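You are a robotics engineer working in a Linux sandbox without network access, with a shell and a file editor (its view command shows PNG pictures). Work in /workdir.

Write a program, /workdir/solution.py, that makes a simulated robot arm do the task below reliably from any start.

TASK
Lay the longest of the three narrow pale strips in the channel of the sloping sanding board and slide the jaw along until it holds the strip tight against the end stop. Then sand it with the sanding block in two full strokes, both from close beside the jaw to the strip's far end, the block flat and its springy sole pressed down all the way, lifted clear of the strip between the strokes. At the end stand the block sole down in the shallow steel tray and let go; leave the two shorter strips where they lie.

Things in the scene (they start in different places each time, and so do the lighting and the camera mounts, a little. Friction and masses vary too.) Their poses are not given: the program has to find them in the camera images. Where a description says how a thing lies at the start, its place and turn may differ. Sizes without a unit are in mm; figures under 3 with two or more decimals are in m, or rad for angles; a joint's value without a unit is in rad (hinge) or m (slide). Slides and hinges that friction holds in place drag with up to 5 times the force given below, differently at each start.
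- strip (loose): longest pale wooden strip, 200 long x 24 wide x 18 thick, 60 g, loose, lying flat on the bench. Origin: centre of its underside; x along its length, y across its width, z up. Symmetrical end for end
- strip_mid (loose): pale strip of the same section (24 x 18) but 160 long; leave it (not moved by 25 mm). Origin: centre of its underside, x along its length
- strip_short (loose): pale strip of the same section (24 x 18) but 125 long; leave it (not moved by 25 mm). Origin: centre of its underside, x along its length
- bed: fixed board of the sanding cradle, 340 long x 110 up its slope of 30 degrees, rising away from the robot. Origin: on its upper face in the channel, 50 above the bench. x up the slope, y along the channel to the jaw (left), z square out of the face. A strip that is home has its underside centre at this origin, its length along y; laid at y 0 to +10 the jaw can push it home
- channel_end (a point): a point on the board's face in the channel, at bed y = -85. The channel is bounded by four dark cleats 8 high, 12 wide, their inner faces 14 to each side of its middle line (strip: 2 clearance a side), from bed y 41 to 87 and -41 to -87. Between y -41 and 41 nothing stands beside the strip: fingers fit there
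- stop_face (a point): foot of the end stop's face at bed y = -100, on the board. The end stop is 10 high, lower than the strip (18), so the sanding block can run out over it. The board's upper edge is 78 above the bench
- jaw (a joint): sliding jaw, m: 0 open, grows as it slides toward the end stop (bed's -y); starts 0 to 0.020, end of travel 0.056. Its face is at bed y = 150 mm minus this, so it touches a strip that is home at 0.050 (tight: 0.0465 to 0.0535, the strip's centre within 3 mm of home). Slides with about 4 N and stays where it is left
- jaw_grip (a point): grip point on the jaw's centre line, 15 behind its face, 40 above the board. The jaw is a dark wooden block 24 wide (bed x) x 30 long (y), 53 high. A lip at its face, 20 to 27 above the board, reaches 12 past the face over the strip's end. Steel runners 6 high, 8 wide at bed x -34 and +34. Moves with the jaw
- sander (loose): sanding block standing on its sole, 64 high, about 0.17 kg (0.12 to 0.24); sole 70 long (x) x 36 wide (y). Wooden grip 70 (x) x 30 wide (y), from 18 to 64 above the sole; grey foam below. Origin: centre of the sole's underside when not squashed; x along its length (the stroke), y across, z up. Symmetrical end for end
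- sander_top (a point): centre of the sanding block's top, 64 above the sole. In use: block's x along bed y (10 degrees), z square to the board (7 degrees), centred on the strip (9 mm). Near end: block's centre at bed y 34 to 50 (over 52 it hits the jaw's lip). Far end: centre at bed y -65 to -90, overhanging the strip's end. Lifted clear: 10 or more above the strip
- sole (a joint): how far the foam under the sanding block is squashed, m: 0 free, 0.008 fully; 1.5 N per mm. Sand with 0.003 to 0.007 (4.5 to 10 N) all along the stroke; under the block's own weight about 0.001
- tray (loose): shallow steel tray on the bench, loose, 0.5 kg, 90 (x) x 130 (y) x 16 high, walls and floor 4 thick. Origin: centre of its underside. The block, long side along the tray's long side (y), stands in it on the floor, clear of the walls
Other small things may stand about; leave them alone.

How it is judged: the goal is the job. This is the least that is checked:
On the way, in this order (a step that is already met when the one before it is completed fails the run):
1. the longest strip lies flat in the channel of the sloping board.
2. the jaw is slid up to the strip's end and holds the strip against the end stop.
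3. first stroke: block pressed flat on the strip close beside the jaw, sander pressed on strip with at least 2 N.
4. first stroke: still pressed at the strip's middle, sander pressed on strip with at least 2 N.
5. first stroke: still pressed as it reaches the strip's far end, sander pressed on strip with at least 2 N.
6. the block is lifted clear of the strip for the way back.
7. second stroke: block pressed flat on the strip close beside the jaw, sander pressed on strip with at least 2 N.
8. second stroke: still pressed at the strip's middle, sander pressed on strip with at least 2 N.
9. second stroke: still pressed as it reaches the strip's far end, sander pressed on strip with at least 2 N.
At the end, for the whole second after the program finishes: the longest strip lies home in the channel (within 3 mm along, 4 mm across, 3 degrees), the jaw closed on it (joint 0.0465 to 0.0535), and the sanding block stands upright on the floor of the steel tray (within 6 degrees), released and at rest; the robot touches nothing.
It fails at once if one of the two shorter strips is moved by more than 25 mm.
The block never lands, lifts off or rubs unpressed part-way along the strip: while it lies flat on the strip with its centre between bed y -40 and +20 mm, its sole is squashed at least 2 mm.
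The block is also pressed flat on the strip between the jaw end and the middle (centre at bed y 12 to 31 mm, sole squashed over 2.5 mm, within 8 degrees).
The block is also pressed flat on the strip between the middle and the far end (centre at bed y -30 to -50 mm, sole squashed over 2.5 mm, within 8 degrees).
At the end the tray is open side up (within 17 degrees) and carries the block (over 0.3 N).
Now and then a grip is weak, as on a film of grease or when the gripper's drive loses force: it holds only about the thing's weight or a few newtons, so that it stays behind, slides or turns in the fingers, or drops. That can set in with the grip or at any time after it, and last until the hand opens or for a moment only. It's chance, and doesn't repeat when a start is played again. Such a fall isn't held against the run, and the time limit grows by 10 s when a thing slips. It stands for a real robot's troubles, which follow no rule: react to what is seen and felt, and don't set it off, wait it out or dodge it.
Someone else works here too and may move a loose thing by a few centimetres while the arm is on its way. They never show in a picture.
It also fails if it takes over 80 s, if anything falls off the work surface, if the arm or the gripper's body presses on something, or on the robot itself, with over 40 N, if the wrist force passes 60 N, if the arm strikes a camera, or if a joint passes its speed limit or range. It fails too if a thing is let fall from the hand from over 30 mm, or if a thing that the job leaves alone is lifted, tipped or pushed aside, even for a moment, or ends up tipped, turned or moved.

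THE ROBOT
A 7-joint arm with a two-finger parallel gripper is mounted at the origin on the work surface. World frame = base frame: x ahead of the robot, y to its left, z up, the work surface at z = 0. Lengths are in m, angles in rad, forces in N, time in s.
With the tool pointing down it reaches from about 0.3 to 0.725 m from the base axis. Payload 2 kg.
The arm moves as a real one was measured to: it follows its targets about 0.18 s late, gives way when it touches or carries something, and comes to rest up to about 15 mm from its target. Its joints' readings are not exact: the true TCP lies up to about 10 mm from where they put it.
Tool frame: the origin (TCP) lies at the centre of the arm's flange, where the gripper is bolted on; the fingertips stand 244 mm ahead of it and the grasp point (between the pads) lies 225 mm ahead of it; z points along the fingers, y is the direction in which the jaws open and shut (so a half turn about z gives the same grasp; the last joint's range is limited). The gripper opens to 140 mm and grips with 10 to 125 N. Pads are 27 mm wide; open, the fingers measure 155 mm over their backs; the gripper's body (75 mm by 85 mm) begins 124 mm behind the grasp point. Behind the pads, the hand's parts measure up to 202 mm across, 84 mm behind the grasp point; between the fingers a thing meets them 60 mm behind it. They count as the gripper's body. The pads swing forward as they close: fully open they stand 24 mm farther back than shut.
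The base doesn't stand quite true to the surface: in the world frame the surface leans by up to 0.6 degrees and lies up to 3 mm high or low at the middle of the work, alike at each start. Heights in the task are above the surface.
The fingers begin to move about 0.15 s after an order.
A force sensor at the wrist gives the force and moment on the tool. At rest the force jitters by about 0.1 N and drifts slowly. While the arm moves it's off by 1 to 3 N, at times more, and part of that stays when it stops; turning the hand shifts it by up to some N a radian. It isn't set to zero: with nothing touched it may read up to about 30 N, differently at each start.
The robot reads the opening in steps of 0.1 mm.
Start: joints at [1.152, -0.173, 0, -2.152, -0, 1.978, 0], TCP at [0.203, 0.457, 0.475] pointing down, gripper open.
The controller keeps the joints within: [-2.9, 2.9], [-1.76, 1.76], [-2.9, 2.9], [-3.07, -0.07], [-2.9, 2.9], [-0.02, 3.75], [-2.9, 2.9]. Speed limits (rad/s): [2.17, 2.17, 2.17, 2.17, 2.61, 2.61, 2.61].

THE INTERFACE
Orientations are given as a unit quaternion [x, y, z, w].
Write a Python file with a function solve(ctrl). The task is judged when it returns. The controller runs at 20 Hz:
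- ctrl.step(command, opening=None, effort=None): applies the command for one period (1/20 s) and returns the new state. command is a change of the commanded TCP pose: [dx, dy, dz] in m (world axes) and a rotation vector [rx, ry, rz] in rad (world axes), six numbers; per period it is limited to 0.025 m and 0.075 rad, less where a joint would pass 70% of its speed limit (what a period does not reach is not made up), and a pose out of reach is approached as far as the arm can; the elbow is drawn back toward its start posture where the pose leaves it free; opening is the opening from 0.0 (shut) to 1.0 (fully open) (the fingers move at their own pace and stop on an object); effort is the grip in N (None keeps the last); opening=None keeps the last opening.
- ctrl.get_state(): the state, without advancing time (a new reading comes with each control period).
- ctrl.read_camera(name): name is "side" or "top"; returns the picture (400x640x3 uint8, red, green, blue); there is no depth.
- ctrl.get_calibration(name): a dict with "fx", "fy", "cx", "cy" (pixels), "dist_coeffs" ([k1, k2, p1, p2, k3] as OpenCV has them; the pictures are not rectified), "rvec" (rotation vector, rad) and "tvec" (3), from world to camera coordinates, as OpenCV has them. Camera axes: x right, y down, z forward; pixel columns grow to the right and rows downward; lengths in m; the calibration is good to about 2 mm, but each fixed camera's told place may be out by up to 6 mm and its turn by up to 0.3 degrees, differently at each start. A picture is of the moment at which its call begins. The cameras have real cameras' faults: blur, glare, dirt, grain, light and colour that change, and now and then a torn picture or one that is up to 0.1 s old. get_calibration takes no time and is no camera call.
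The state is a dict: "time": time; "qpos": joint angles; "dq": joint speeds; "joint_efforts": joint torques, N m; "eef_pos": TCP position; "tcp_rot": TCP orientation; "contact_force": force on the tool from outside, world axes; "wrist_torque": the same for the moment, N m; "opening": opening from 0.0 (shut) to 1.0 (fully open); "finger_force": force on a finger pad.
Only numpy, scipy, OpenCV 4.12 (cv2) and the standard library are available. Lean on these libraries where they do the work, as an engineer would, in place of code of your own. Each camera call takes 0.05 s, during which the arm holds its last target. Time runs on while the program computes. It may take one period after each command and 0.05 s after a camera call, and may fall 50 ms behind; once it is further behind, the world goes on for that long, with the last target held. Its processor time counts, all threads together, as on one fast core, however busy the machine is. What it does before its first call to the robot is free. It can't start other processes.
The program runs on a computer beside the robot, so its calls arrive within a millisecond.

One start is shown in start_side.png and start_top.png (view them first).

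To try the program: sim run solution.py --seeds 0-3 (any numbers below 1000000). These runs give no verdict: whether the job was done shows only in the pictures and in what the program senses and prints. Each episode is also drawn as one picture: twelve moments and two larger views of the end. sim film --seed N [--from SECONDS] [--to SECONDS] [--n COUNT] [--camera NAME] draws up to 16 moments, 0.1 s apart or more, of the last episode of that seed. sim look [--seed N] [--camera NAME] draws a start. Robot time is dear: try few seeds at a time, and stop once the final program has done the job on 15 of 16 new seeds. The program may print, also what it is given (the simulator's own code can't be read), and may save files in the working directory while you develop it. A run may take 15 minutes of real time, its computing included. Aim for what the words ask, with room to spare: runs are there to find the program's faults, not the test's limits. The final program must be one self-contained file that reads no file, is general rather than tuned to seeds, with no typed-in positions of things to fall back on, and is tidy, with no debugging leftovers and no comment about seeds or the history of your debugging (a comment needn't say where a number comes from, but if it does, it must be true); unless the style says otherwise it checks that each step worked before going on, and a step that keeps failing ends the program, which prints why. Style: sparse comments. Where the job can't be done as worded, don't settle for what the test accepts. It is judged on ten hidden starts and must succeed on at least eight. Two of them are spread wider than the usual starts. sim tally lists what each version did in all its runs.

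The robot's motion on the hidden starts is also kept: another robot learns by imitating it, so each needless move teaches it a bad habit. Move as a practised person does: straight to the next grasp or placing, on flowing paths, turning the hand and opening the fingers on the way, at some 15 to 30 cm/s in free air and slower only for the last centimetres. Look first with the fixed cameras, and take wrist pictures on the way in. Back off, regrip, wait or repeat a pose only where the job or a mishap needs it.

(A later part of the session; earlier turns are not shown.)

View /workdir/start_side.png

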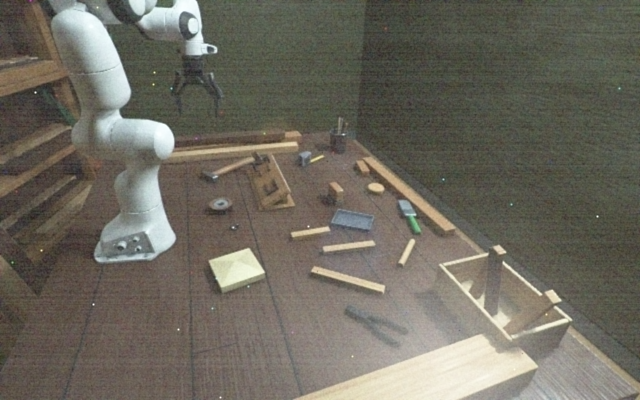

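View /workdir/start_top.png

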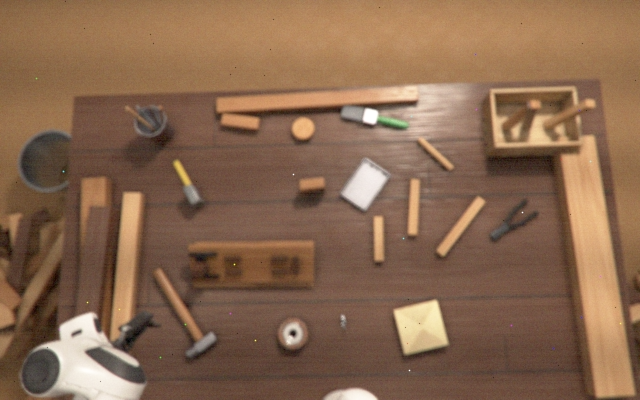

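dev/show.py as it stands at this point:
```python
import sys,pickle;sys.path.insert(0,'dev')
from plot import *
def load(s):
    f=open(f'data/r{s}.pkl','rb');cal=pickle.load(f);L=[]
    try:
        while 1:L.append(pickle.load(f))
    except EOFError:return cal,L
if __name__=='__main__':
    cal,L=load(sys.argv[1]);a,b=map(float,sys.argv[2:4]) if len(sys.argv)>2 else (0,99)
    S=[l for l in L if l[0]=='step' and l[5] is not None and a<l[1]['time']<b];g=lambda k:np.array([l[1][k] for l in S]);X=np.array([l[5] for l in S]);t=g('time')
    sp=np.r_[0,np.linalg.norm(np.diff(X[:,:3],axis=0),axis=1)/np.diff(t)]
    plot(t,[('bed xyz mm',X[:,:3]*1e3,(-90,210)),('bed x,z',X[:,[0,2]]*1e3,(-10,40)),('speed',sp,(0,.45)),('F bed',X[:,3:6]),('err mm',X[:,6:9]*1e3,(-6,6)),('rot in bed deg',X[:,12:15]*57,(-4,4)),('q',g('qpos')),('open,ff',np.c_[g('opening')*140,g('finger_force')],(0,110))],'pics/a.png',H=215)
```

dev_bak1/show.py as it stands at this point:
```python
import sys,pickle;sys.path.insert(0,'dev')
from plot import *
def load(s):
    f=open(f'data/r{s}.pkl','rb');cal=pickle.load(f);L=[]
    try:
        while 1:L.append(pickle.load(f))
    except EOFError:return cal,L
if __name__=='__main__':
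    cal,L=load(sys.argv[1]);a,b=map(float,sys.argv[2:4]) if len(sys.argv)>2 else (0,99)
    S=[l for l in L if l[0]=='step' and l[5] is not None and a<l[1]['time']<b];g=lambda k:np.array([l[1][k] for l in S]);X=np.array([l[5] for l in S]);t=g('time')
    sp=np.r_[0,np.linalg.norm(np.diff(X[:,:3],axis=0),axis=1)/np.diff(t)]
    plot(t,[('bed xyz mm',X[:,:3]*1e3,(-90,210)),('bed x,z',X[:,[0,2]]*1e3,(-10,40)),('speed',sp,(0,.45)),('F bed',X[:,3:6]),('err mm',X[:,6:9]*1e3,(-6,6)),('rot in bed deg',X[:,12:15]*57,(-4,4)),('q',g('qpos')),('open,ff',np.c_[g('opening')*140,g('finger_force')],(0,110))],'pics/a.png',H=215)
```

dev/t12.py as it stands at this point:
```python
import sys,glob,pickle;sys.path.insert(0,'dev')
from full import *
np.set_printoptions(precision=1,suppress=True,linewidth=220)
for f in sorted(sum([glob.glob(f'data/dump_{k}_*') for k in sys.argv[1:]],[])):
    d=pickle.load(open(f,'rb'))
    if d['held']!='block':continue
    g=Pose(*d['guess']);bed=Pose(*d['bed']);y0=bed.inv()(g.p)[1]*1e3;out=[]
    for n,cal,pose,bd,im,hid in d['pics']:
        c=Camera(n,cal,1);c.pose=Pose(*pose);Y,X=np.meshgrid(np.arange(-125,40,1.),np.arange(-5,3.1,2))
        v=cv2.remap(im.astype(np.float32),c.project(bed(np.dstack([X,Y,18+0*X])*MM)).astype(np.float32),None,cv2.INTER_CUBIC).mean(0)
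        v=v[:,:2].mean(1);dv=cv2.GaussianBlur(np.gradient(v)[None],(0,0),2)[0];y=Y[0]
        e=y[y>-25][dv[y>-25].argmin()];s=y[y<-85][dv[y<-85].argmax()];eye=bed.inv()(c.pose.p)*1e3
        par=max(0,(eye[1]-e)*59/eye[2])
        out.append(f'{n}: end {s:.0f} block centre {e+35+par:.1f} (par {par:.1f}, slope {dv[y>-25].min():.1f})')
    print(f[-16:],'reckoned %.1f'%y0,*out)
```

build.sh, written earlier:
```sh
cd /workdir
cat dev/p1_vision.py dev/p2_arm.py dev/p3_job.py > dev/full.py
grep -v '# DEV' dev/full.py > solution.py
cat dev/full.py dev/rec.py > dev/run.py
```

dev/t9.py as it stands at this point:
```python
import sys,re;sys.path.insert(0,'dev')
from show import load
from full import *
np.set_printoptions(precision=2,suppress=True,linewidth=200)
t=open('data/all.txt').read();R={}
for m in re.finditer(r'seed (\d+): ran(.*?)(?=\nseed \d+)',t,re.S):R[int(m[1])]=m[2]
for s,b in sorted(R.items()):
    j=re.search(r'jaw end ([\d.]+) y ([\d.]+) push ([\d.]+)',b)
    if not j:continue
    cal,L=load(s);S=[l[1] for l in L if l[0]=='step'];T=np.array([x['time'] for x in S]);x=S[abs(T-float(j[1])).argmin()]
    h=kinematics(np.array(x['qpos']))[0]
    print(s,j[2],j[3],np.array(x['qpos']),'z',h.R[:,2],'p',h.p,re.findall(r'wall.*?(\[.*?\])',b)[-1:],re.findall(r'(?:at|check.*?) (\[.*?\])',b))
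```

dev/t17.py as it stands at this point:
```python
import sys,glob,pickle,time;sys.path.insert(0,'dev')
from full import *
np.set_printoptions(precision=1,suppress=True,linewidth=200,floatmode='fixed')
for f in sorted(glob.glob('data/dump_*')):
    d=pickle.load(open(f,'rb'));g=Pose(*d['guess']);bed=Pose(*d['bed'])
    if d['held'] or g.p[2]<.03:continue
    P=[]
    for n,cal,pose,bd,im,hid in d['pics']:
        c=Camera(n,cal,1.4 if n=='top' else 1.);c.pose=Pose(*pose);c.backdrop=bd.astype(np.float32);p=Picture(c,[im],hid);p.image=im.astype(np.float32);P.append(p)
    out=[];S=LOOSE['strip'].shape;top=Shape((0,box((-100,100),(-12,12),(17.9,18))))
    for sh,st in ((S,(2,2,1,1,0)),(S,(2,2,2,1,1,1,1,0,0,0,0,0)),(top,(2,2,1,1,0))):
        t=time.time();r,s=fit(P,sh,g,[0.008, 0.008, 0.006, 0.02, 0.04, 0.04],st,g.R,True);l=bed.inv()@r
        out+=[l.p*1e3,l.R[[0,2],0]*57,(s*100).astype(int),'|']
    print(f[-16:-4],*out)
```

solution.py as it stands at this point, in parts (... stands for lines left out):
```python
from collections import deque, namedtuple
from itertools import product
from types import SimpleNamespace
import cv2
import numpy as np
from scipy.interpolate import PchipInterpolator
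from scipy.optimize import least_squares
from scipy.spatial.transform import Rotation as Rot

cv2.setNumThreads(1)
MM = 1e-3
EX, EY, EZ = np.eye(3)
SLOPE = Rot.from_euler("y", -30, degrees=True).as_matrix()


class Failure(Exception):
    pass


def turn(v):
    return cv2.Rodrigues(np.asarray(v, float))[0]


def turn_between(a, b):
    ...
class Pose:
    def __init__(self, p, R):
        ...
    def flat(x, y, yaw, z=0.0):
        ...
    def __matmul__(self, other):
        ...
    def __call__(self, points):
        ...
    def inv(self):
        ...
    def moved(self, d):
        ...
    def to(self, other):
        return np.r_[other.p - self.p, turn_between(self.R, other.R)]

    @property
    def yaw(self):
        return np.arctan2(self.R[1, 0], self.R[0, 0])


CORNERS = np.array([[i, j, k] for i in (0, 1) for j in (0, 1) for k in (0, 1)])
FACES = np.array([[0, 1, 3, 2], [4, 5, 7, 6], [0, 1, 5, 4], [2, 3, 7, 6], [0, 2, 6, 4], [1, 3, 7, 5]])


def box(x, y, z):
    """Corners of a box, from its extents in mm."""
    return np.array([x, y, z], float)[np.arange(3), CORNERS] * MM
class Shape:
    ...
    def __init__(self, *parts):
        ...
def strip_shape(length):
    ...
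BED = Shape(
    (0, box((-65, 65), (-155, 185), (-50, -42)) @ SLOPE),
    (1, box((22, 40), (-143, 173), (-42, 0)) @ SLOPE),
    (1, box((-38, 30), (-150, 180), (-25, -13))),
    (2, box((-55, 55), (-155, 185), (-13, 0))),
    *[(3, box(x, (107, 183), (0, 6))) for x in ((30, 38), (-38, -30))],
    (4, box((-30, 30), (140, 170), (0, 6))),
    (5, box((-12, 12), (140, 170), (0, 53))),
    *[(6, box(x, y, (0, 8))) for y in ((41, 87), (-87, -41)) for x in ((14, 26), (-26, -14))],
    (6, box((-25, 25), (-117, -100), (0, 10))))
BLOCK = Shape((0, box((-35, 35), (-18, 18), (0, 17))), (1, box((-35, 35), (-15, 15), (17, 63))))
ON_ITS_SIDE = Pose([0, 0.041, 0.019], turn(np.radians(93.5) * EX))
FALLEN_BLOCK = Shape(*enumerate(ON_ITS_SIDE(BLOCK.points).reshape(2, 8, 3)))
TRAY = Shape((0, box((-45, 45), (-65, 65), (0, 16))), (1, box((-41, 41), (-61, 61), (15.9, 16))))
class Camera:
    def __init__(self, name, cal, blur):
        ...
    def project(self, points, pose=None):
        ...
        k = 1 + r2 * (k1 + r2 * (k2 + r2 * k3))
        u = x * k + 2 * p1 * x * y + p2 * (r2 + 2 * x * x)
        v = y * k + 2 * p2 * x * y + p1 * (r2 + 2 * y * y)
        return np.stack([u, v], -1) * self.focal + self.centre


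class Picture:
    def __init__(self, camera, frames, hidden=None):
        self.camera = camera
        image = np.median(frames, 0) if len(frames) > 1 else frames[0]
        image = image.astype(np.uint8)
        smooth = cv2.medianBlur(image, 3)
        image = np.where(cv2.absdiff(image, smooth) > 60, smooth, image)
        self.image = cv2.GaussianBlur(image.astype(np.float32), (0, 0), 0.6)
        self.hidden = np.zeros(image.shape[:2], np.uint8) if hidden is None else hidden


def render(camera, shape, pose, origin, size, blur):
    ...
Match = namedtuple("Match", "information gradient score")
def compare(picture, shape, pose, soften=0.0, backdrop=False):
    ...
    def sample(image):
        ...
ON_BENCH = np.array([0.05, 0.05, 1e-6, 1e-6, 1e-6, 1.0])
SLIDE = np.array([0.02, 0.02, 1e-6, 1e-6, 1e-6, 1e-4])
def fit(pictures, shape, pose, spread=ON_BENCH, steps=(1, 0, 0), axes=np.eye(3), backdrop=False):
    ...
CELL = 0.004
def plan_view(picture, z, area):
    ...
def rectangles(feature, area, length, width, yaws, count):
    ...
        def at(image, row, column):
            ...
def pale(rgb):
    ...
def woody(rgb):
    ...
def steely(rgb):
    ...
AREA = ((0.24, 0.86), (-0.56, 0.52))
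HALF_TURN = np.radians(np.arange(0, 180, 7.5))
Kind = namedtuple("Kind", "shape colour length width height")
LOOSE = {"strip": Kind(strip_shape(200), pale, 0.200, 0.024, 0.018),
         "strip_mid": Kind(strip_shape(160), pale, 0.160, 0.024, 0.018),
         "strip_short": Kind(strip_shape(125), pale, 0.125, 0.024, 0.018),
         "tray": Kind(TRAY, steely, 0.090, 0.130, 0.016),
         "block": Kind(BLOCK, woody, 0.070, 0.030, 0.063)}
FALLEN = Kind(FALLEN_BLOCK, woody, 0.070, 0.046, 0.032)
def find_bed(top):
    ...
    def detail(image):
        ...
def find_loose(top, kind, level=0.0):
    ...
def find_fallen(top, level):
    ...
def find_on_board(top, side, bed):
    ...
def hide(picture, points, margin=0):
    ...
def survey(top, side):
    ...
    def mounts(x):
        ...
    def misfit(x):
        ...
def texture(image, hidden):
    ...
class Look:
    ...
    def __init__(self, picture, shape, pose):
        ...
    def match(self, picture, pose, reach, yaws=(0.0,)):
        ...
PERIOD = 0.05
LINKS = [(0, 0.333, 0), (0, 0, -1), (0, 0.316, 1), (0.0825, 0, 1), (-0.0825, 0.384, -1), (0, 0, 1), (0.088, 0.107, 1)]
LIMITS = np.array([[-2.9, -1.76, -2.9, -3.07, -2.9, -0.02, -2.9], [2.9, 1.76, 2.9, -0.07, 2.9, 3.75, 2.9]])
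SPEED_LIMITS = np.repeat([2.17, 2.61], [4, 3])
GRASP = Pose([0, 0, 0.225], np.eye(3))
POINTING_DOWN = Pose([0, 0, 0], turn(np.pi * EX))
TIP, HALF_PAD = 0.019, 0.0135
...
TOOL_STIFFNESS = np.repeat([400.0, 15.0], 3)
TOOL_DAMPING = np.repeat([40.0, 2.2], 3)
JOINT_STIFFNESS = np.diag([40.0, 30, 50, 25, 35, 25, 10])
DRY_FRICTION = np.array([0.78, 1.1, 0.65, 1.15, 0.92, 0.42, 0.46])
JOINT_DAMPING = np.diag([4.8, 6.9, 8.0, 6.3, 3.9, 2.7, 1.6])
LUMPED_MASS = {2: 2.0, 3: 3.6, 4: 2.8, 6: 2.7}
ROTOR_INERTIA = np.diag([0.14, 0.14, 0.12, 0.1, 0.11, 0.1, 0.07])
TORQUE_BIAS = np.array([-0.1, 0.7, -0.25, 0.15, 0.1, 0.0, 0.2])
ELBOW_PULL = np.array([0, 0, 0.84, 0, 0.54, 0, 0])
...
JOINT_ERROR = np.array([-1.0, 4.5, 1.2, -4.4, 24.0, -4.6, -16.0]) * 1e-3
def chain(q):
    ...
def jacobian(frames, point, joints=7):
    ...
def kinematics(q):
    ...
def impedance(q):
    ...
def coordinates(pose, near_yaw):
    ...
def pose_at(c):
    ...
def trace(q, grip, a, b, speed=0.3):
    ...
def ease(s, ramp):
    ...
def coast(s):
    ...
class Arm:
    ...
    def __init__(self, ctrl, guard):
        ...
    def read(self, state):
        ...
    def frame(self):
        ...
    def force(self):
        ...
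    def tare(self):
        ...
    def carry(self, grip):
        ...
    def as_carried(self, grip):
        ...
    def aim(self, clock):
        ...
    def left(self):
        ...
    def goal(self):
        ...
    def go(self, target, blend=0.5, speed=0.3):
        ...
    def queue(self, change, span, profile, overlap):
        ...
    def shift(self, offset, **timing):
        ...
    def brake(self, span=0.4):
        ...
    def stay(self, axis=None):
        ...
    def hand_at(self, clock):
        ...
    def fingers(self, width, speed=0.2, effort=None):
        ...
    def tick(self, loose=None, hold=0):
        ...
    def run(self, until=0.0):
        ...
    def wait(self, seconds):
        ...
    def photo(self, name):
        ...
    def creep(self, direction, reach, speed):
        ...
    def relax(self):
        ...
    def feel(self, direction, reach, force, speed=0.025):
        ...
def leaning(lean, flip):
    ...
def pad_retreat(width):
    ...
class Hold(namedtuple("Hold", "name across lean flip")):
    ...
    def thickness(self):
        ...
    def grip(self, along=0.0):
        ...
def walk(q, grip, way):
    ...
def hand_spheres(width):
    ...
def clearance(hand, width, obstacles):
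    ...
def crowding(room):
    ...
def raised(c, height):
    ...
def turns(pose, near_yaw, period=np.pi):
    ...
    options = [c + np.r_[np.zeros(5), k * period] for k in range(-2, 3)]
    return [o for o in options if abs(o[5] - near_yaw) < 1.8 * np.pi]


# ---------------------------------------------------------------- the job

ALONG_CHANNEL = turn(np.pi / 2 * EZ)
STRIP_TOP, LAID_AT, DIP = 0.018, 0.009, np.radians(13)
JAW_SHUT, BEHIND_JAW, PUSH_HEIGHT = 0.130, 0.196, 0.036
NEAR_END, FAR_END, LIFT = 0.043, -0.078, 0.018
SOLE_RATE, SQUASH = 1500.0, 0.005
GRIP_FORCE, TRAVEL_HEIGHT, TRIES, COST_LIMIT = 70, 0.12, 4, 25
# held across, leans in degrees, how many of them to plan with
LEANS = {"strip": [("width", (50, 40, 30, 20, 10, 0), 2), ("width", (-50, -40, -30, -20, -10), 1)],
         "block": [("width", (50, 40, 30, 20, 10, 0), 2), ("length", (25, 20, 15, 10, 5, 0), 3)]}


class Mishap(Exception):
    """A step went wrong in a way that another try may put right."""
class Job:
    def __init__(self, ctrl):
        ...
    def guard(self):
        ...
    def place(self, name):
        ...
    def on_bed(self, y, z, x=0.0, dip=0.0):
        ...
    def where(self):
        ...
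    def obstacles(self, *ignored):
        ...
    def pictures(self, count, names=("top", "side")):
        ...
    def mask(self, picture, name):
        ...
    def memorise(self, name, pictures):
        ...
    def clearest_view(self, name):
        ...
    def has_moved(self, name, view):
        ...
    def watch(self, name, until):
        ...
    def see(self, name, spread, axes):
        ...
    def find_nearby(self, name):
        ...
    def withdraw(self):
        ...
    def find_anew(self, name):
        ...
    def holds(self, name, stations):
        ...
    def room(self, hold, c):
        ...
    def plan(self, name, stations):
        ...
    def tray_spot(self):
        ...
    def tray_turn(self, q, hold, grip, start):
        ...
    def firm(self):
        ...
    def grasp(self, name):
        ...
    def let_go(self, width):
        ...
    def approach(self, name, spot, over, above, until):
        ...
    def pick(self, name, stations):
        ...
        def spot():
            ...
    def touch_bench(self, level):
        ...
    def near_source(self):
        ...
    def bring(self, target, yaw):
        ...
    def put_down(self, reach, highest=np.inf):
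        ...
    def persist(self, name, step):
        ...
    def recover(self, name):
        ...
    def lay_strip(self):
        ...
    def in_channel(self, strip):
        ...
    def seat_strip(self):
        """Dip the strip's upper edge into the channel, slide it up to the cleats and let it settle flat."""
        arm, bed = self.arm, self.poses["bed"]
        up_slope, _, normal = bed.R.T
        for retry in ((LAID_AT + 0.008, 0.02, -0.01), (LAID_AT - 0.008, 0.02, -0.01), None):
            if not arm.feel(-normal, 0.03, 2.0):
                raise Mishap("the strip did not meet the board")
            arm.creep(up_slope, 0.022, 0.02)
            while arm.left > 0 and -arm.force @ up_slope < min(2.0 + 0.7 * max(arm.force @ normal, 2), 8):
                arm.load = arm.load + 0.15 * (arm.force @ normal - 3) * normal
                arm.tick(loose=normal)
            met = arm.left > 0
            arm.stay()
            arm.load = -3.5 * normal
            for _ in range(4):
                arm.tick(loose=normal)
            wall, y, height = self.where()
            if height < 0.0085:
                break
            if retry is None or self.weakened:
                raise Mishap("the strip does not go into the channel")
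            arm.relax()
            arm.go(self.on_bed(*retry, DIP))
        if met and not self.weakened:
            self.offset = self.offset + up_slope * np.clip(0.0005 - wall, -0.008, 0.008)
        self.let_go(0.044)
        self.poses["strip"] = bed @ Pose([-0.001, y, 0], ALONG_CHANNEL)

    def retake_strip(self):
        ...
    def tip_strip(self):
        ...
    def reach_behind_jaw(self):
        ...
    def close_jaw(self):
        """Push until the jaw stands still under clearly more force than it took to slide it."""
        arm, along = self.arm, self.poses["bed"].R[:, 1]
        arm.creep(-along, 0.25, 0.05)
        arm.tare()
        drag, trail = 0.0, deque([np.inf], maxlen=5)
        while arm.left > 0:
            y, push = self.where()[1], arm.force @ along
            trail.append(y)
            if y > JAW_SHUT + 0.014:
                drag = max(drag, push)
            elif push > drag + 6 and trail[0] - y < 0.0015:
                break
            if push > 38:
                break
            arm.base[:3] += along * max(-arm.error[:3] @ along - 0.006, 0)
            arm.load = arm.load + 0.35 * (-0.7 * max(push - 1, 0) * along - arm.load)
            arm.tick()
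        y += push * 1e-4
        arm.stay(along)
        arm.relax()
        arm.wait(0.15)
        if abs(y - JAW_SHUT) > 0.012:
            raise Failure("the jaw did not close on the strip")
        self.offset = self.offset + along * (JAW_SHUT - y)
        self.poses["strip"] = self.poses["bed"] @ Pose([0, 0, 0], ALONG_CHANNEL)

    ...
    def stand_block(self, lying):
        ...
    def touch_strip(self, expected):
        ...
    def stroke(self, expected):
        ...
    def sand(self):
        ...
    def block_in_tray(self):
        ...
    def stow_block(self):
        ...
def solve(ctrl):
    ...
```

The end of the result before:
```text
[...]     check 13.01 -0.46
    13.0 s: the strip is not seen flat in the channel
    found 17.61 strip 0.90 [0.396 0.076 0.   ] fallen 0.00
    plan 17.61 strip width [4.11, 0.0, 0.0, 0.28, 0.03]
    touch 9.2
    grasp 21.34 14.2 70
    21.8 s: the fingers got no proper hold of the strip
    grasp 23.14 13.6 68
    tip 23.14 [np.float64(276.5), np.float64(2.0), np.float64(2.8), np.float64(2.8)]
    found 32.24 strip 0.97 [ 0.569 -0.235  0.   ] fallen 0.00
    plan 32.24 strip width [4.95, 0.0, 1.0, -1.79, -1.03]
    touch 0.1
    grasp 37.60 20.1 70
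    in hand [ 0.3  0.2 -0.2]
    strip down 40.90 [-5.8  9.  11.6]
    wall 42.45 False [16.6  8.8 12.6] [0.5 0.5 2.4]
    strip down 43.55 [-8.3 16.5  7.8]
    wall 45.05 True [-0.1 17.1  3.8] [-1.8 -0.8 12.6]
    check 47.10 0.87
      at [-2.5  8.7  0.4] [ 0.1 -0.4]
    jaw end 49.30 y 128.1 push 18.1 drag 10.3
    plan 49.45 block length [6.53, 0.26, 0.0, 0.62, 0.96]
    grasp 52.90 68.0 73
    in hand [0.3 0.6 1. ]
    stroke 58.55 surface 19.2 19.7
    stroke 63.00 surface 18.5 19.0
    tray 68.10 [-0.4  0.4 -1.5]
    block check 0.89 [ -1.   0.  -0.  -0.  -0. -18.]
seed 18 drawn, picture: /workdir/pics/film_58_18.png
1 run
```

```bash
cd /workdir && cat > dev/t18.py <<'E'
import sys,re;sys.path.insert(0,'dev')
from show import load
from full import *
np.set_printoptions(precision=2,suppress=True,linewidth=200)
t=open('data/all.txt').read();R={}
for m in re.finditer(r'seed (\d+): ran(.*?)(?=\nseed \d+)',t,re.S):R[int(m[1])]=m[2]
A=[]
for s,b in sorted(R.items()):
    j=re.search(r'jaw end ([\d.]+) y ([\d.]+) push ([\d.]+)',b)
    if s<2 or s in(17,15) or not j:continue
    b=b[:j.start()];g=float(re.findall(r'grasp ([\d.]+)',b)[-1]);w=re.findall(r'wall ([\d.]+).*?\[(.*?)\]',b)[-1];seen=np.fromstring([x for x in re.findall(r'(?:at|check.*?) \[(.*?)\]',b)][-1],sep=' ');wp=np.fromstring(w[1],sep=' ')
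    cal,L=load(s);S=[l[1] for l in L if l[0]=='step'];T=np.array([x['time'] for x in S]);Q=lambda t:np.array(S[abs(T-t).argmin()]['qpos']);H=lambda t:kinematics(Q(t))[0]
    u=H(g).R@H(float(w[0])).R.T@EY;err=seen[1]-wp[1];d=np.array([(0.5-wp[0])/.87,130-float(j[2])])
    print(s,'err %.1f'%err,'d',d,'u',u[:2],'res %.1f'%(err-d[1]+d@u[:2]),'pick',H(g).p[:2],'q7 %.1f %.1f'%(Q(g)[6],Q(float(w[0]))[6]));A.append([err,1,d[1],d@u[:2],*u[:2]])
A=np.array(A);x=np.linalg.lstsq(A[:,1:],A[:,0],rcond=None)[0];print(x,(A[:,0]-A[:,1:]@x).std(),A[:,0].std())
E
python3 dev/t18.py; python3 dev/t12.py 1.3646
```

```text
2 err -1.4 d [ 4.02 -1.7 ] u [1.   0.07] res 4.2 pick [ 0.6 -0.3] q7 -0.4 -0.6
3 err -3.2 d [-0.69 -3.4 ] u [0.76 0.65] res -2.5 pick [ 0.5  -0.31] q7 -1.4 -1.5
4 err -0.1 d [ 0.46 -3.9 ] u [0.73 0.68] res 1.5 pick [ 0.46 -0.18] q7 -1.1 -0.7
5 err -2.5 d [ 1.72 -2.3 ] u [ 0.69 -0.73] res 2.7 pick [ 0.39 -0.36] q7 0.1 -0.7
6 err -4.4 d [0.23 0.8 ] u [0.87 0.49] res -4.6 pick [ 0.65 -0.15] q7 -0.8 -0.8
7 err -2.4 d [-3.33 -4.  ] u [0.21 0.98] res -3.0 pick [ 0.61 -0.23] q7 1.4 2.6
8 err -3.8 d [-1.26 -4.4 ] u [ 0.97 -0.23] res 0.4 pick [ 0.43 -0.28] q7 -0.3 -0.9
9 err -0.8 d [1.84 3.4 ] u [-0.88  0.47] res -4.2 pick [ 0.62 -0.29] q7 -0.1 2.1
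10 err -3.4 d [-1.72  3.1 ] u [-0.54  0.84] res -3.0 pick [ 0.53 -0.13] q7 0.8 2.5
11 err -4.1 d [-5.75 -1.1 ] u [-0.63  0.77] res -0.2 pick [ 0.65 -0.27] q7 -2.5 -0.4
12 err -1.4 d [-0.46  5.8 ] u [-0.  1.] res -1.4 pick [ 0.6  -0.07] q7 -1.7 -0.6
13 err -2.7 d [3.91 3.6 ] u [0.13 0.99] res -2.2 pick [ 0.41 -0.17] q7 -1.8 -0.7
14 err 0.1 d [-0.92  0.9 ] u [-0.12  0.99] res 0.2 pick [ 0.35 -0.09] q7 -1.8 -1.3
16 err -5.2 d [-1.26 -4.5 ] u [0.97 0.25] res -3.0 pick [ 0.62 -0.15] q7 -0.5 -1.0
18 err -8.4 d [0.69 1.9 ] u [-0.85  0.52] res -9.9 pick [ 0.57 -0.23] q7 0.2 2.1
[-3.97  0.01  0.13  1.05  1.38] 1.9835035248597355 2.106772149257933
1.3646_061.0.pkl reckoned 43.8 top: end -99 block centre 53.0 (par 0.0, slope -0.1) side: end -98 block centre 49.0 (par 0.0, slope -6.9)
```

```bash
cd /workdir && python3 - <<'E'
def sub(p,a,b,n=1):
    assert p.count(a)>=1,a
    return p.replace(a,b)
p=open('dev/p3_job.py').read()
p=sub(p,"STRIP_TOP, LAID_AT, DIP = 0.018, 0.009","STRIP_TOP, LAID_AT, DIP = 0.018, 0.010")
p=sub(p,"self.offset + up_slope * np.clip(0.0005 - wall, -0.008, 0.008)","self.offset + TOUCH_WEIGHT * np.clip(0.0005 - wall, -0.008, 0.008) * up_slope")
p=sub(p,"self.offset + along * (JAW_SHUT - y)","self.offset + TOUCH_WEIGHT * (JAW_SHUT - y) * along")
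p=sub(p,"GRIP_FORCE, TRAVEL_HEIGHT, TRIES, COST_LIMIT = 70, 0.12, 4, 25\n","GRIP_FORCE, TRAVEL_HEIGHT, TOUCH_WEIGHT = 70, 0.12, 0.75\nTRIES, COST_LIMIT = 4, 25\n")
open('dev/p3_job.py','w').write(p)
p=open('dev/p1_vision.py').read()
p='''"""Clamp the longest strip in the sanding cradle, sand it in two strokes and stand the block in the tray.

Things are found by fitting box models to both cameras' pictures; touch on the bench, the cleats, the jaw
and the strip takes up the remaining error. Lengths are in m, except the extents given to box().
"""
'''+p
p=sub(p,'''class Failure(Exception):
    pass
''','''class Failure(Exception):
    """The job cannot go on."""
''')
p=sub(p,"CORNERS = np.array([[i, j, k]","# ---------------------------------------------------------------- vision\n\nCORNERS = np.array([[i, j, k]")
p=sub(p,"def __init__(self, camera, frames, hidden=None):","def __init__(self, camera, frames):")
p=sub(p,"np.zeros(image.shape[:2], np.uint8) if hidden is None else hidden","np.zeros(image.shape[:2], np.uint8)")
open('dev/p1_vision.py','w').write(p)
E
sed -i 's/p=Picture(c,\[im\],hid);/p=Picture(c,[im]);p.hidden=hid;/' dev/t11.py dev/t15.py dev/t17.py
sh dev/build.sh; awk 'length>120{print FILENAME": "FNR": "length}' solution.py; python3 -m pyflakes solution.py 2>&1 | head; wc -l solution.py; sed -n '/- the job/,$p' solution.py
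```

```text
solution.py: 539: 122
solution.py: 1280: 126
solution.py: 1283: 132
solution.py: 1363: 127
1467 solution.py
# ---------------------------------------------------------------- the job

ALONG_CHANNEL = turn(np.pi / 2 * EZ)
STRIP_TOP, LAID_AT, DIP = 0.018, 0.010, np.radians(13)
JAW_SHUT, BEHIND_JAW, PUSH_HEIGHT = 0.130, 0.196, 0.036
NEAR_END, FAR_END, LIFT = 0.043, -0.078, 0.018
SOLE_RATE, SQUASH = 1500.0, 0.005
GRIP_FORCE, TRAVEL_HEIGHT, TOUCH_WEIGHT = 70, 0.12, 0.75
TRIES, COST_LIMIT = 4, 25
# held across, leans in degrees, how many of them to plan with
LEANS = {"strip": [("width", (50, 40, 30, 20, 10, 0), 2), ("width", (-50, -40, -30, -20, -10), 1)],
         "block": [("width", (50, 40, 30, 20, 10, 0), 2), ("length", (25, 20, 15, 10, 5, 0), 3)]}


class Mishap(Exception):
    """A step went wrong in a way that another try may put right."""


class Job:
    def __init__(self, ctrl):
        self.cameras = {n: Camera(n, ctrl.get_calibration(n), blur) for n, blur in (("top", 1.4), ("side", 1.0))}
        self.arm = Arm(ctrl, self.guard)
        self.held = self.hold = self.strip_grip = self.taken_from = self.force_limit = None
        self.lookout, self.offset, self.stood = self.arm.hand, np.zeros(3), {}
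        self.weakened, self.on_edge, self.strokes = False, False, 0
        pictures = self.pictures(3)
        for picture in pictures:
            picture.camera.backdrop = picture.image
        self.poses, self.looks = survey(*pictures), {}
        self.first_places = dict(self.poses)
        for name in ("strip", "block", "tray"):
            self.memorise(name, pictures)

    def guard(self):
        self.weakened = self.weakened or not self.firm()
        if self.held and self.arm.opening < self.hold.thickness - 0.01:
            name, self.held = self.held, None
            raise Mishap(f"the {name} slipped from the fingers")
        if self.force_limit and np.linalg.norm(self.arm.force) > self.force_limit:
            self.arm.stay()
            raise Mishap("the hand met something")

    def place(self, name):
        """A thing's pose, corrected by what touch has shown of the cameras' error."""
        return Pose(self.poses[name].p - self.offset, self.poses[name].R)

    def on_bed(self, y, z, x=0.0, dip=0.0):
        return self.place("bed") @ Pose([x, y, z], turn(dip * EY) @ ALONG_CHANNEL)

    def where(self):
        """The carried frame's place in the board's axes."""
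        return self.place("bed").inv()(self.arm.frame.p)

    def obstacles(self, *ignored):
        bed = self.place("bed")
        return [(bed, box((-55, 55), (-155, 185), (-30, 4))), (bed, box((-12, 12), (88, 180), (0, 53))),
                *[(self.place(n), LOOSE[n].shape.points) for n in LOOSE if n not in ignored]]

    # ---- seeing

    def pictures(self, count, names=("top", "side")):
        frames = [[self.arm.photo(n) for n in names] for _ in range(count)]
        return [Picture(self.cameras[n], f) for n, f in zip(names, zip(*frames))]

    def mask(self, picture, name):
        """Hide the robot and whatever else may stand between the camera and the named thing."""
        picture.hidden[:] = 0
        cube = 2 * CORNERS - 1.0
        hand = self.arm.hand.moved(np.r_[self.offset, 0, 0, 0])
        links = [*chain(self.arm.q)[1:5, :3, 3], hand(-0.33 * EZ), hand(-0.28 * EZ)]
        for a, b in zip(links, links[1:]):
            hide(picture, np.r_[a + 0.06 * cube, b + 0.06 * cube])
        side = self.arm.opening / MM / 2
        for part in [box((-38, 38), (-44, 44), (-240, -115)),
                     *[box((-18, 18), (s * side, s * (side + 40)), (-140, -42)) for s in (-1, 1)],
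                     *[box((-16, 16), (s * side, s * (side + 10)), (-45, 19)) for s in (-1, 1)]]:
            hide(picture, hand(part), 2)
        if self.held == name:
            return
        if self.held:
            hide(picture, (hand @ self.arm.grip.inv())(LOOSE[self.held].shape.points), 3)
        eye, bed, spot = picture.camera.pose.p, self.poses["bed"], self.poses[name].p
        if spot[1] > bed.p[1] - 0.1 and spot[2] < 0.02:
            hide(picture, bed(BED.points[:32]), 1)
        for other in set(LOOSE) - {name, self.held}:
            if "strip" in other or np.linalg.norm(self.poses[other].p - eye) < np.linalg.norm(spot - eye):
                hide(picture, self.poses[other](LOOSE[other].shape.points), 1)

    def memorise(self, name, pictures):
        for picture in pictures:
            self.mask(picture, name)
            self.looks[name, picture.camera.name] = Look(picture, LOOSE[name].shape, self.poses[name])

    def clearest_view(self, name):
        shares = {}
        for camera in self.cameras.values():
            blank = SimpleNamespace(camera=camera, hidden=np.zeros(camera.backdrop.shape[:2], np.uint8))
            self.mask(blank, name)
            corners = self.poses[name](LOOSE[name].shape.points)
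            spots = np.linspace(corners, corners[::-1], 7).reshape(-1, 3)
            u, v = np.clip(camera.project(spots).astype(int), 0, np.array(blank.hidden.shape[::-1]) - 1).T
            shares[camera.name] = 1 - blank.hidden[v, u].mean()
        best = "top" if shares["top"] > min(0.9, shares["side"]) else "side"
        return best if shares[best] > 0.5 else None

    def has_moved(self, name, view):
        """Take one picture, and update the thing's pose if it is plainly somewhere else."""
        picture, = self.pictures(1, [view])
        self.mask(picture, name)
        look, old = self.looks[name, view], self.poses[name]
        stayed, _ = look.match(picture, old, 0.002)
        score, pose = look.match(picture, old, 0.05)
        if score < 0.75:
            score, pose = look.match(picture, old, 0.07, np.radians([-30, -20, -10, 0, 10, 20, 30]))
        change = old.to(pose)
        if score < max(0.6, stayed + 0.03) or np.linalg.norm(change[:2]) < 0.007 and abs(change[5]) < 0.25:
            return False
        self.poses[name] = look.match(picture, pose, 0.004, np.radians([-6, -3, 0, 3, 6]))[1]
        return True

    def watch(self, name, until):
        """Run the queued moves with an eye on a thing; True as soon as it has been moved."""
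        arm, due = self.arm, 0.0
        while arm.left > until:
            view = None
            if arm.left < 2.2 and arm.clock >= due:
                due = arm.clock + min(0.45, max(arm.left - until - 0.08, 0.2))
                view = self.clearest_view(name)
            arm.tick(hold=view is not None)
            if view and self.has_moved(name, view):
                return True
        return False

    def see(self, name, spread, axes):
        """Refine a thing's pose with one picture from each camera. The score is 0 if neither can see it."""
        pictures = self.pictures(1)
        for picture in pictures:
            self.mask(picture, name)
        pose, scores = fit(pictures, LOOSE[name].shape, self.poses[name], spread, (2, 2, 1, 1, 0), axes, backdrop=True)
        return pose, scores.max()

    def find_nearby(self, name):
        """Whether the thing still stands on the bench about where it was taken from."""
        self.poses[name] = self.stood[name]
        view = self.clearest_view(name)
        if view is None:
            return False
        picture, = self.pictures(3, [view])
        self.mask(picture, name)
        score, pose = self.looks[name, view].match(picture, self.poses[name], 0.04, np.radians(np.arange(-20, 21, 4)))
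        if score > 0.75:
            self.poses[name] = pose
        return score > 0.75

    def withdraw(self):
        """Clear the cameras' view and take their pictures."""
        arm = self.arm
        arm.carry(POINTING_DOWN)
        arm.shift(max(TRAVEL_HEIGHT + 0.06 - arm.goal[2], 0.0) * EZ)
        arm.go(min(turns(self.lookout @ arm.grip.inv(), arm.goal[5]),
                   key=lambda c: walk(arm.q_goal, arm.grip, [arm.goal, c])[1]))
        arm.run()
        return self.pictures(3)

    def find_anew(self, name):
        """Look for a thing everywhere; a block that lies on its side is stood up."""
        level = self.stood[name].p[2]
        for _ in range(3):
            top, side = self.withdraw()
            pose, score = find_loose(top, LOOSE[name], level)
            fallen, match = find_fallen(top, level) if name == "block" else (None, 0.0)
            if match < max(score, 0.8):
                break
            self.stand_block(Pose(fallen.p - self.offset, fallen.R))
            score = 0.0
        x, y, _ = self.poses["bed"].inv()(pose.p + 0.05 * EZ)
        if name == "strip" and (score < 0.85 or abs(x) < 0.06 and -0.16 < y < 0.19):
            pose, score = find_on_board(top, side, self.poses["bed"])
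            score += 0.1
        if score < 0.85:
            raise Failure(f"the {name} is not to be seen in a pose from which it can be taken")
        self.poses[name] = pose
        self.memorise(name, (top, side))

    # ---- choosing how to hold things

    def holds(self, name, stations):
        """Holds whose lean keeps the arm from folding up on itself over the board, with their costs."""
        way, options = [coordinates(pose, np.pi / 2) for pose in stations], []
        for across, degrees, count in LEANS[name]:
            q, costs = np.array([0.2, -0.1, 0, -2.3, 0, 2.2, -1.3]), []
            for lean in np.radians(degrees):
                hold = Hold(name, across, lean, 0)
                grip, elbows = hold.grip(), []
                start = coordinates(kinematics(q)[0] @ grip.inv(), np.pi / 2)
                for a, b in zip([start, *way], way):
                    q = trace(q, grip, a, b)[0][-1]
                    elbows.append(q[3])
                costs.append((150 * max(-2.87 - min(elbows), 0) ** 2 + 2 * lean ** 2 + 2 * (lean < 0), hold))
            options += [(cost, hold._replace(flip=flip)) for cost, hold in sorted(costs)[:count] for flip in (0, 1)]
        return sorted(options)

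    def room(self, hold, c):
        """The opening and the grasp's place along the thing that leave the fingers most room."""
        obstacles, options = self.obstacles(hold.name), []
        for along, spare in product((0, -0.01, 0.01) if hold.name == "strip" else (0,), (0.018, 0.015, 0.012, 0.009)):
            width = hold.thickness + 2 * spare
            room = clearance(pose_at(c) @ hold.grip(along), width, obstacles)
            options.append((min(room - 0.002, spare) - 0.2 * abs(along), width, along))
            if options[0][0] == 0.018:
                break
        return max(options)

    def plan(self, name, stations):
        """The cheapest way to take a thing, work with it on the board and, for the block, put it in the tray."""
        arm, best = self.arm, (COST_LIMIT,)
        for fold, hold in self.holds(name, stations):
            grip = hold.grip()
            start = arm.as_carried(grip)
            for pick in turns(self.place(name), start[5]):
                swing = pick[5] - start[5]
                if abs(arm.q[6] - swing) > 5.0 or fold + abs(swing) + 2 > best[0]:
                    continue
                q, cost = walk(arm.q, grip, [start, raised(pick, TRAVEL_HEIGHT), pick])
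                if cost + fold + 1 > best[0]:
                    continue
                cost += fold + crowding(self.room(hold, pick)[0])
                for work in turns(stations[0], pick[5], 2 * np.pi):
                    way = [coordinates(pose, work[5]) for pose in stations]
                    over = [np.r_[c[:2], TRAVEL_HEIGHT, c[3:]] for c in (pick, work)]
                    q_work, extra = walk(q, grip, [pick, *over, *way])
                    if name == "block" and cost + extra < best[0]:
                        extra += self.tray_turn(q_work, hold, grip, way[-1])[0]
                    best = min(best, (cost + extra, hold, swing, work[5] - pick[5]))
        if best[0] >= COST_LIMIT:
            raise Failure(f"there is no way to reach the {name} and work with it")
        return best[1:]

    def tray_spot(self):
        return self.place("tray") @ Pose([0, 0, 0.004], ALONG_CHANNEL)

    def tray_turn(self, q, hold, grip, start):
        obstacles, lifted = self.obstacles("tray", "block"), np.r_[start[:2], TRAVEL_HEIGHT, start[3:]]
        return min((walk(q, grip, [start, lifted, raised(c, TRAVEL_HEIGHT), c])[1]
                    + crowding(clearance(pose_at(c) @ grip, hold.thickness + 0.026, obstacles)), c[5])
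                   for c in turns(self.tray_spot(), start[5]))

    # ---- handling

    def firm(self):
        return self.arm.squeeze > GRIP_FORCE / 2

    def grasp(self, name):
        arm = self.arm
        for _ in range(TRIES):
            arm.fingers(0.0, speed=0.08, effort=GRIP_FORCE)
            while not self.firm() and arm.width > 0:
                arm.tick()
            arm.wait(0.1)
            if not -0.0055 < arm.opening - self.hold.thickness < 0.003:
                self.on_edge = name == "strip" and self.near_source() and 0.0125 < arm.opening < 0.017
                break
            if self.firm():
                self.held, self.weakened = name, False
                return
            self.let_go(self.hold.thickness + 0.016)
        self.let_go(self.hold.thickness + 0.02)
        raise Mishap(f"the fingers got no proper hold of the {name}")

    def let_go(self, width):
        arm, self.held = self.arm, None
        arm.relax()
        arm.fingers(width, speed=0.08)
        for _ in range(20):
            arm.tick()
            if arm.opening > width - 0.005:
                break

    def approach(self, name, spot, over, above, until):
        """Travel to a spot and down, following the named thing if it is moved. Returns the spot's coordinates."""
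        arm = self.arm
        for _ in range(2 * TRIES):
            c = spot()
            arm.go(raised(c, over))
            arm.go(raised(c, above))
            if not self.watch(name, until):
                return c
            over = np.clip(arm.aim(arm.clock)[2] - c[2], 0.08, over)
            arm.brake(0.6)
        raise Failure(f"the {name} keeps moving")

    def pick(self, name, stations):
        """Take a thing from the bench. Returns the yaw at which to bring it to the board."""
        arm = self.arm
        self.hold, turn_to, turn_on = self.plan(name, stations)
        arm.carry(self.hold.grip())
        yaw, over = arm.goal[5] + turn_to, TRAVEL_HEIGHT - (name == "block") * 0.015
        if np.linalg.norm((arm.goal[:3] - self.place(name).p)[:2]) < 0.05:
            over = max(arm.goal[2], 0.08)
        elif arm.goal[2] < over:
            arm.shift(max(over - arm.goal[2], 0.03) * EZ + 0.008 * self.poses["bed"].R[:, 1])
            arm.wait(0.2)

        def spot():
            c = min(turns(self.place(name), yaw), key=lambda c: abs(c[5] - yaw))
            _, width, along = self.room(self.hold, c)
            arm.fingers(width)
            return np.r_[pose_at(c)(along * EX), c[3:]]

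        self.force_limit, self.stood[name] = 22, self.poses[name]
        if name == "strip":
< truncated lines 317-362 >
...0) or arm.frame.p[2] > highest:
            raise Mishap(f"the {name} did not come to stand where it should")
        stood = arm.frame
        self.let_go(self.hold.thickness + 0.026)
        arm.shift(0.085 * EZ)
        arm.run()
        return stood

    def persist(self, name, step):
        """Do a step. After a mishap, put the thing back or find it again, and try anew."""
        arm = self.arm
        for attempt in range(TRIES):
            try:
                if attempt:
                    self.recover(name)
                return step()
            except Mishap as mishap:
                print(f"{arm.time:.1f} s: {mishap}")
                self.force_limit = None
                arm.relax()
                arm.brake()
        raise Failure(f"the work with the {name} keeps going wrong")

    def recover(self, name):
        arm = self.arm
        if self.held:
            if not self.near_source():
                arm.shift(max(TRAVEL_HEIGHT - arm.goal[2], 0) * EZ)
                arm.go(raised(self.taken_from, TRAVEL_HEIGHT))
            arm.go(raised(self.taken_from, np.clip(arm.goal[2] - self.taken_from[2], 0.0, 0.02)))
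            self.put_down(0.05)
        elif self.on_edge:
            self.tip_strip()
            return self.find_anew(name)
        else:
            arm.fingers(self.hold.thickness + 0.026)
            arm.shift(max(0.085 - arm.goal[2], 0.03) * EZ)
            arm.run()
        if np.linalg.norm(arm.frame.p[:2] - self.stood[name].p[:2]) > 0.06 or not self.find_nearby(name):
            self.find_anew(name)

    # ---- the strip and the jaw

    def lay_strip(self):
        if self.poses["strip"].p[2] < 0.02:
            hover = self.on_bed(LAID_AT, 0.019, -0.005, DIP)
            yaw = self.pick("strip", [self.on_bed(LAID_AT, 0.035, 0, DIP), self.on_bed(LAID_AT, 0.003, 0, DIP)])
            self.strip_grip = self.arm.grip
            self.bring(hover, yaw)
            self.seat_strip()
        elif not self.in_channel(self.poses["strip"]):
            self.retake_strip()
            self.seat_strip()
        self.reach_behind_jaw()
        self.arm.run(until=0.55)
        seen, score = self.see("strip", [0.008, 0.008, 0.006, 0.02, 0.04, 0.04], self.poses["strip"].R)
        if score < 0.5 or not self.in_channel(seen):
            raise Mishap("the strip is not seen flat in the channel")

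    def in_channel(self, strip):
        place = self.poses["bed"].inv() @ strip
        x, y, z = place.p
        return abs(x + 0.001) < 0.004 and -0.005 < y < 0.025 and z < 0.0055 and abs(place.R[0, 0]) < 0.03

    def seat_strip(self):
        """Dip the strip's upper edge into the channel, slide it up to the cleats and let it settle flat."""
        arm, bed = self.arm, self.poses["bed"]
        up_slope, _, normal = bed.R.T
        for retry in ((LAID_AT + 0.008, 0.02, -0.01), (LAID_AT - 0.008, 0.02, -0.01), None):
            if not arm.feel(-normal, 0.03, 2.0):
                raise Mishap("the strip did not meet the board")
            arm.creep(up_slope, 0.022, 0.02)
            while arm.left > 0 and -arm.force @ up_slope < min(2.0 + 0.7 * max(arm.force @ normal, 2), 8):
                arm.load = arm.load + 0.15 * (arm.force @ normal - 3) * normal
                arm.tick(loose=normal)
            met = arm.left > 0
            arm.stay()
            arm.load = -3.5 * normal
            for _ in range(4):
                arm.tick(loose=normal)
            wall, y, height = self.where()
            if height < 0.0085:
                break
            if retry is None or self.weakened:
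                raise Mishap("the strip does not go into the channel")
            arm.relax()
            arm.go(self.on_bed(*retry, DIP))
        if met and not self.weakened:
            self.offset = self.offset + TOUCH_WEIGHT * np.clip(0.0005 - wall, -0.008, 0.008) * up_slope
        self.let_go(0.044)
        self.poses["strip"] = bed @ Pose([-0.001, y, 0], ALONG_CHANNEL)

    def retake_strip(self):
        """Take the strip from where it lies amiss on the board and hold it over the channel."""
        arm, seen = self.arm, self.poses["bed"].inv() @ self.poses["strip"]
        x, y, _ = seen.p
        askew = np.arctan(-seen.R[0, 0] / seen.R[1, 0])
        if max(abs(x), abs(y - LAID_AT)) > 0.04 or abs(askew) > 0.5:
            raise Failure("the strip lies on the board where the fingers cannot take it")
        beside = np.clip(y, -0.015, 0.015) - y
        arm.carry(Pose([beside, 0, 0], np.eye(3)) @ self.strip_grip)
        spot = self.on_bed(y, 0.006, x).moved(np.r_[0, 0, 0, askew * self.poses["bed"].R[:, 2]])
        spot = spot @ Pose([0, 0, 0], turn(DIP * EX))
        c = min(turns(spot, arm.goal[5], 2 * np.pi), key=lambda c: walk(arm.q, arm.grip, [arm.goal, c])[1])
        arm.fingers(0.046)
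        arm.go(raised(c, 0.08))
        arm.go(raised(c, 0.012))
        arm.feel(-EZ, 0.012, 2.0)
        arm.relax()
        self.grasp("strip")
        arm.shift(0.025 * EZ)
        arm.go(self.on_bed(LAID_AT, 0.022, -0.005, DIP), blend=0.3)

    def tip_strip(self):
        """The strip between the fingers stands on edge: take it by its top and tip it flat where it first lay."""
        arm, options = self.arm, []
        self.hold, self.on_edge = self.hold._replace(across="height"), False
        arm.go(raised(self.taken_from, 0.011))
        arm.run()
        self.grasp("strip")
        arm.carry(Pose(0.011 * EZ, np.eye(3)) @ arm.grip)
        start, obstacles = arm.goal, self.obstacles("strip")
        for yaw, side in product((0, np.pi), (-1, 1)):
            rolled = self.first_places["strip"] @ Pose.flat(0, 0, yaw) @ Pose([0, 0.018 * side, 0.015], turn(0.9 * side * EX))
            c = coordinates(rolled, start[5])
            way = [raised(start, TRAVEL_HEIGHT), raised(c, TRAVEL_HEIGHT), c]
            options.append((walk(arm.q, arm.grip, [start, *way])[1] + crowding(clearance(rolled @ arm.grip, 0.02, obstacles)), way))
        cost, way = min(options, key=lambda o: o[0])
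        if cost >= COST_LIMIT:
            raise Failure("there is no room to tip the strip flat")
        for c in way:
            arm.go(c)
        if not arm.feel(-EZ, 0.025, 2.0):
            raise Mishap("the strip did not meet the bench")
        self.let_go(0.024)
        arm.shift(-0.05 * arm.hand.R[:, 2], speed=0.1)
        arm.run()

    def reach_behind_jaw(self):
        """Queue the way over the jaw, the leading corner of the shut fingers being the carried point."""
        arm = self.arm
        _, along, normal = self.poses["bed"].R.T
        flip, options = int(arm.hand.R[:, 0] @ along < 0), []
        for lean, upright in product(np.radians([8, 20, 30]), (DIP, 2 * DIP)):
            R, tilt = leaning(lean, flip), turn(upright * EX)
            corner = TIP * R[:, 2] - HALF_PAD * np.array([np.cos(lean), 0, -np.sin(lean)])
            grip, over = Pose(-tilt @ corner, tilt @ R), 0.067 + 2 * HALF_PAD * np.sin(lean)
            start = arm.as_carried(grip)
            way = [coordinates(self.on_bed(*s), start[5]) for s in ((BEHIND_JAW, over), (JAW_SHUT, PUSH_HEIGHT))]
            options.append((walk(arm.q, grip, [start, raised(start, 0.05), *way])[1], over, grip))
        _, over, grip = min(options, key=lambda o: o[0])
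        arm.carry(grip)
        arm.shift(max(over - self.where()[2], 0) * arm.hand.R[:, 2] / (arm.hand.R[:, 2] @ normal))
        arm.go(self.on_bed(BEHIND_JAW, over), blend=0.55)
        arm.go(self.on_bed(BEHIND_JAW, PUSH_HEIGHT), blend=0.45)
        arm.wait(0.55)
        arm.fingers(0.003, effort=20)

    def close_jaw(self):
        """Push until the jaw stands still under clearly more force than it took to slide it."""
        arm, along = self.arm, self.poses["bed"].R[:, 1]
        arm.creep(-along, 0.25, 0.05)
        arm.tare()
        drag, trail = 0.0, deque([np.inf], maxlen=5)
        while arm.left > 0:
            y, push = self.where()[1], arm.force @ along
            trail.append(y)
            if y > JAW_SHUT + 0.014:
                drag = max(drag, push)
            elif push > drag + 6 and trail[0] - y < 0.0015:
                break
            if push > 38:
                break
            arm.base[:3] += along * max(-arm.error[:3] @ along - 0.006, 0)
            arm.load = arm.load + 0.35 * (-0.7 * max(push - 1, 0) * along - arm.load)
            arm.tick()
        y += push * 1e-4
        arm.stay(along)
        arm.relax()
        arm.wait(0.15)
        if abs(y - JAW_SHUT) > 0.012:
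            raise Failure("the jaw did not close on the strip")
        self.offset = self.offset + TOUCH_WEIGHT * (JAW_SHUT - y) * along
        self.poses["strip"] = self.poses["bed"] @ Pose([0, 0, 0], ALONG_CHANNEL)

    # ---- the block

    def stand_block(self, lying):
        """Take the fallen block by its ends and stand it where it first stood.

        If the hand cannot lean enough where it lies, it is only laid there, turned for the next try.
        """
        arm, options = self.arm, []
        start, obstacles, spot = arm.goal, self.obstacles("block"), self.first_places["block"].p - self.offset
        upright = [Pose(spot, turn(yaw * EZ)) for yaw in np.arange(8) * np.pi / 4]
        handy = [Pose(spot, turn((np.arctan2(spot[1], spot[0]) + yaw) * EZ)) @ ON_ITS_SIDE for yaw in (0, np.pi)]
        for (degrees, ends), flip in product([(45, upright), (60, upright), (90, handy), (105, handy)], (0, 1)):
            hold = Hold("block", "length", np.radians(degrees), flip)
            R = leaning(hold.lean, flip)
            grip = Pose.flat(0, 0, np.pi / 2) @ Pose(0.042 * EZ - 0.014 * R[:, 2], R)
            pick = coordinates(lying @ grip @ arm.grip.inv(), start[5])
            q, cost = walk(arm.q, arm.grip, [start, raised(pick, TRAVEL_HEIGHT), pick])
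            cost += 3 * hold.lean ** 2 + crowding(clearance(lying @ grip, 0.1, obstacles))
            for end in ends if cost < COST_LIMIT else []:
                c = coordinates(end @ grip @ arm.grip.inv(), pick[5])
                way = [pick, raised(pick, TRAVEL_HEIGHT), raised(c, TRAVEL_HEIGHT), raised(c, 0.01)]
                options.append((cost + walk(q, arm.grip, way)[1] + crowding(clearance(end @ grip, 0.1, obstacles)), hold, way))
        cost, self.hold, way = min(options, key=lambda o: o[0], default=(COST_LIMIT, None, None))
        if cost >= COST_LIMIT:
            raise Failure("the block has fallen over where the hand cannot stand it up")
        arm.fingers(0.1)
        arm.go(way[1])
        arm.go(way[0])
        self.force_limit, self.taken_from = 22, way[0]
        arm.run()
        self.grasp("block")
        for c in way[1:]:
            arm.go(c)
        arm.run(until=0.35)
        self.force_limit = None
        self.put_down(0.03)

    def touch_strip(self, expected):
        """Set the block on the strip, moving it on if it lands on the jaw's lip. Returns the strip's height."""
        arm = self.arm
        _, along, normal = self.poses["bed"].R.T
        for step in (0.0, 0.008):
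            if step:
                arm.relax()
                arm.shift(0.006 * normal - step * along)
            if self.weakened:
                raise Mishap("the grip on the block is weak")
            if not arm.feel(-normal, 0.026, 2.0):
                raise Mishap("the block did not meet the strip")
            surface = self.where()[2] + arm.force @ normal / SOLE_RATE
            if abs(surface - expected) < 0.006:
                self.offset = self.offset + step * along
                return surface
        raise Mishap("the block sits wrongly in the fingers")

    def stroke(self, expected):
        """Press the block down and draw it to the far end. Returns the height at which it felt the strip."""
        arm = self.arm
        _, along, normal = self.poses["bed"].R.T
        surface = first = self.touch_strip(expected)
        level = self.where()[2]
        depth, under_way, steady, sound = surface - level, False, 0, True
        for _ in range(110):
            pressed, (_, y, z) = arm.force @ normal, self.where()
            surface = max(surface + 0.12 * (z + pressed / SOLE_RATE - surface), first - 0.006)
            depth = min(depth + 0.001, SQUASH)
            arm.base[:3] += normal * (surface - depth - level)
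            level = surface - depth
            rub = 0.7 * arm.load @ along - 0.24 * arm.force @ along
            arm.load = rub * along - SOLE_RATE * depth * normal
            sound = sound and not self.weakened and abs(surface - first) < 0.004 and (pressed > 3.5 or not under_way)
            if under_way and y < FAR_END + 0.003 and arm.left < 0.1 or not (under_way or sound):
                break
            steady = steady + 1 if pressed > 0.8 * SOLE_RATE * SQUASH else 0
            if steady >= 2 and not under_way:
                under_way = True
                arm.shift(along * (FAR_END - NEAR_END), speed=0.09)
            arm.tick()
        arm.relax()
        if not (sound and y < FAR_END + 0.01):
            raise Mishap("the block gave way in the fingers")
        return surface

    def sand(self):
        """Do the strokes that are still due and stand the block in the tray."""
        arm, hover = self.arm, STRIP_TOP + LIFT
        if self.strokes == 2 and self.block_in_tray():
            return
        stations = [self.on_bed(*s) for s in ((NEAR_END, hover), (FAR_END, STRIP_TOP), (FAR_END, hover))]
        yaw, surface = self.pick("block", stations), STRIP_TOP
        if self.strokes < 2:
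            self.bring(self.on_bed(NEAR_END, surface + 0.012), yaw)
        while self.strokes < 2:
            surface = self.stroke(surface)
            self.strokes += 1
            if self.strokes < 2:
                arm.go(self.on_bed(FAR_END, surface + LIFT))
                arm.go(self.on_bed(NEAR_END, surface + LIFT))
                arm.go(self.on_bed(NEAR_END, surface + 0.009))
        self.stow_block()

    def block_in_tray(self):
        place = self.poses["tray"].inv() @ self.poses["block"]
        return np.abs(place.p[:2]).max() < 0.018 and abs(place.R[1, 0]) > 0.95

    def stow_block(self):
        arm = self.arm
        yaw = self.tray_turn(arm.q, self.hold, arm.grip, arm.goal)[1]
        arm.shift((TRAVEL_HEIGHT - arm.goal[2]) * EZ)
        c = self.approach("tray", lambda: min(turns(self.tray_spot(), yaw), key=lambda c: abs(c[5] - yaw)),
                          TRAVEL_HEIGHT - 0.01, 0.012, 0.4)
        stood = self.put_down(0.035, c[2] + 0.008)
        self.poses["block"] = stood.moved(np.r_[self.offset, 0, 0, 0])
        seen, score = self.see("block", ON_BENCH, np.eye(3))
        if 0 < score < 0.55 or np.linalg.norm(seen.p - self.poses["block"].p) > 0.012:
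            raise Mishap("the block is not seen standing in the tray")


def solve(ctrl):
    try:
        job = Job(ctrl)
        job.persist("strip", job.lay_strip)
        job.close_jaw()
        job.persist("block", job.sand)
    except Failure as reason:
        print("Stopped:", reason)
```

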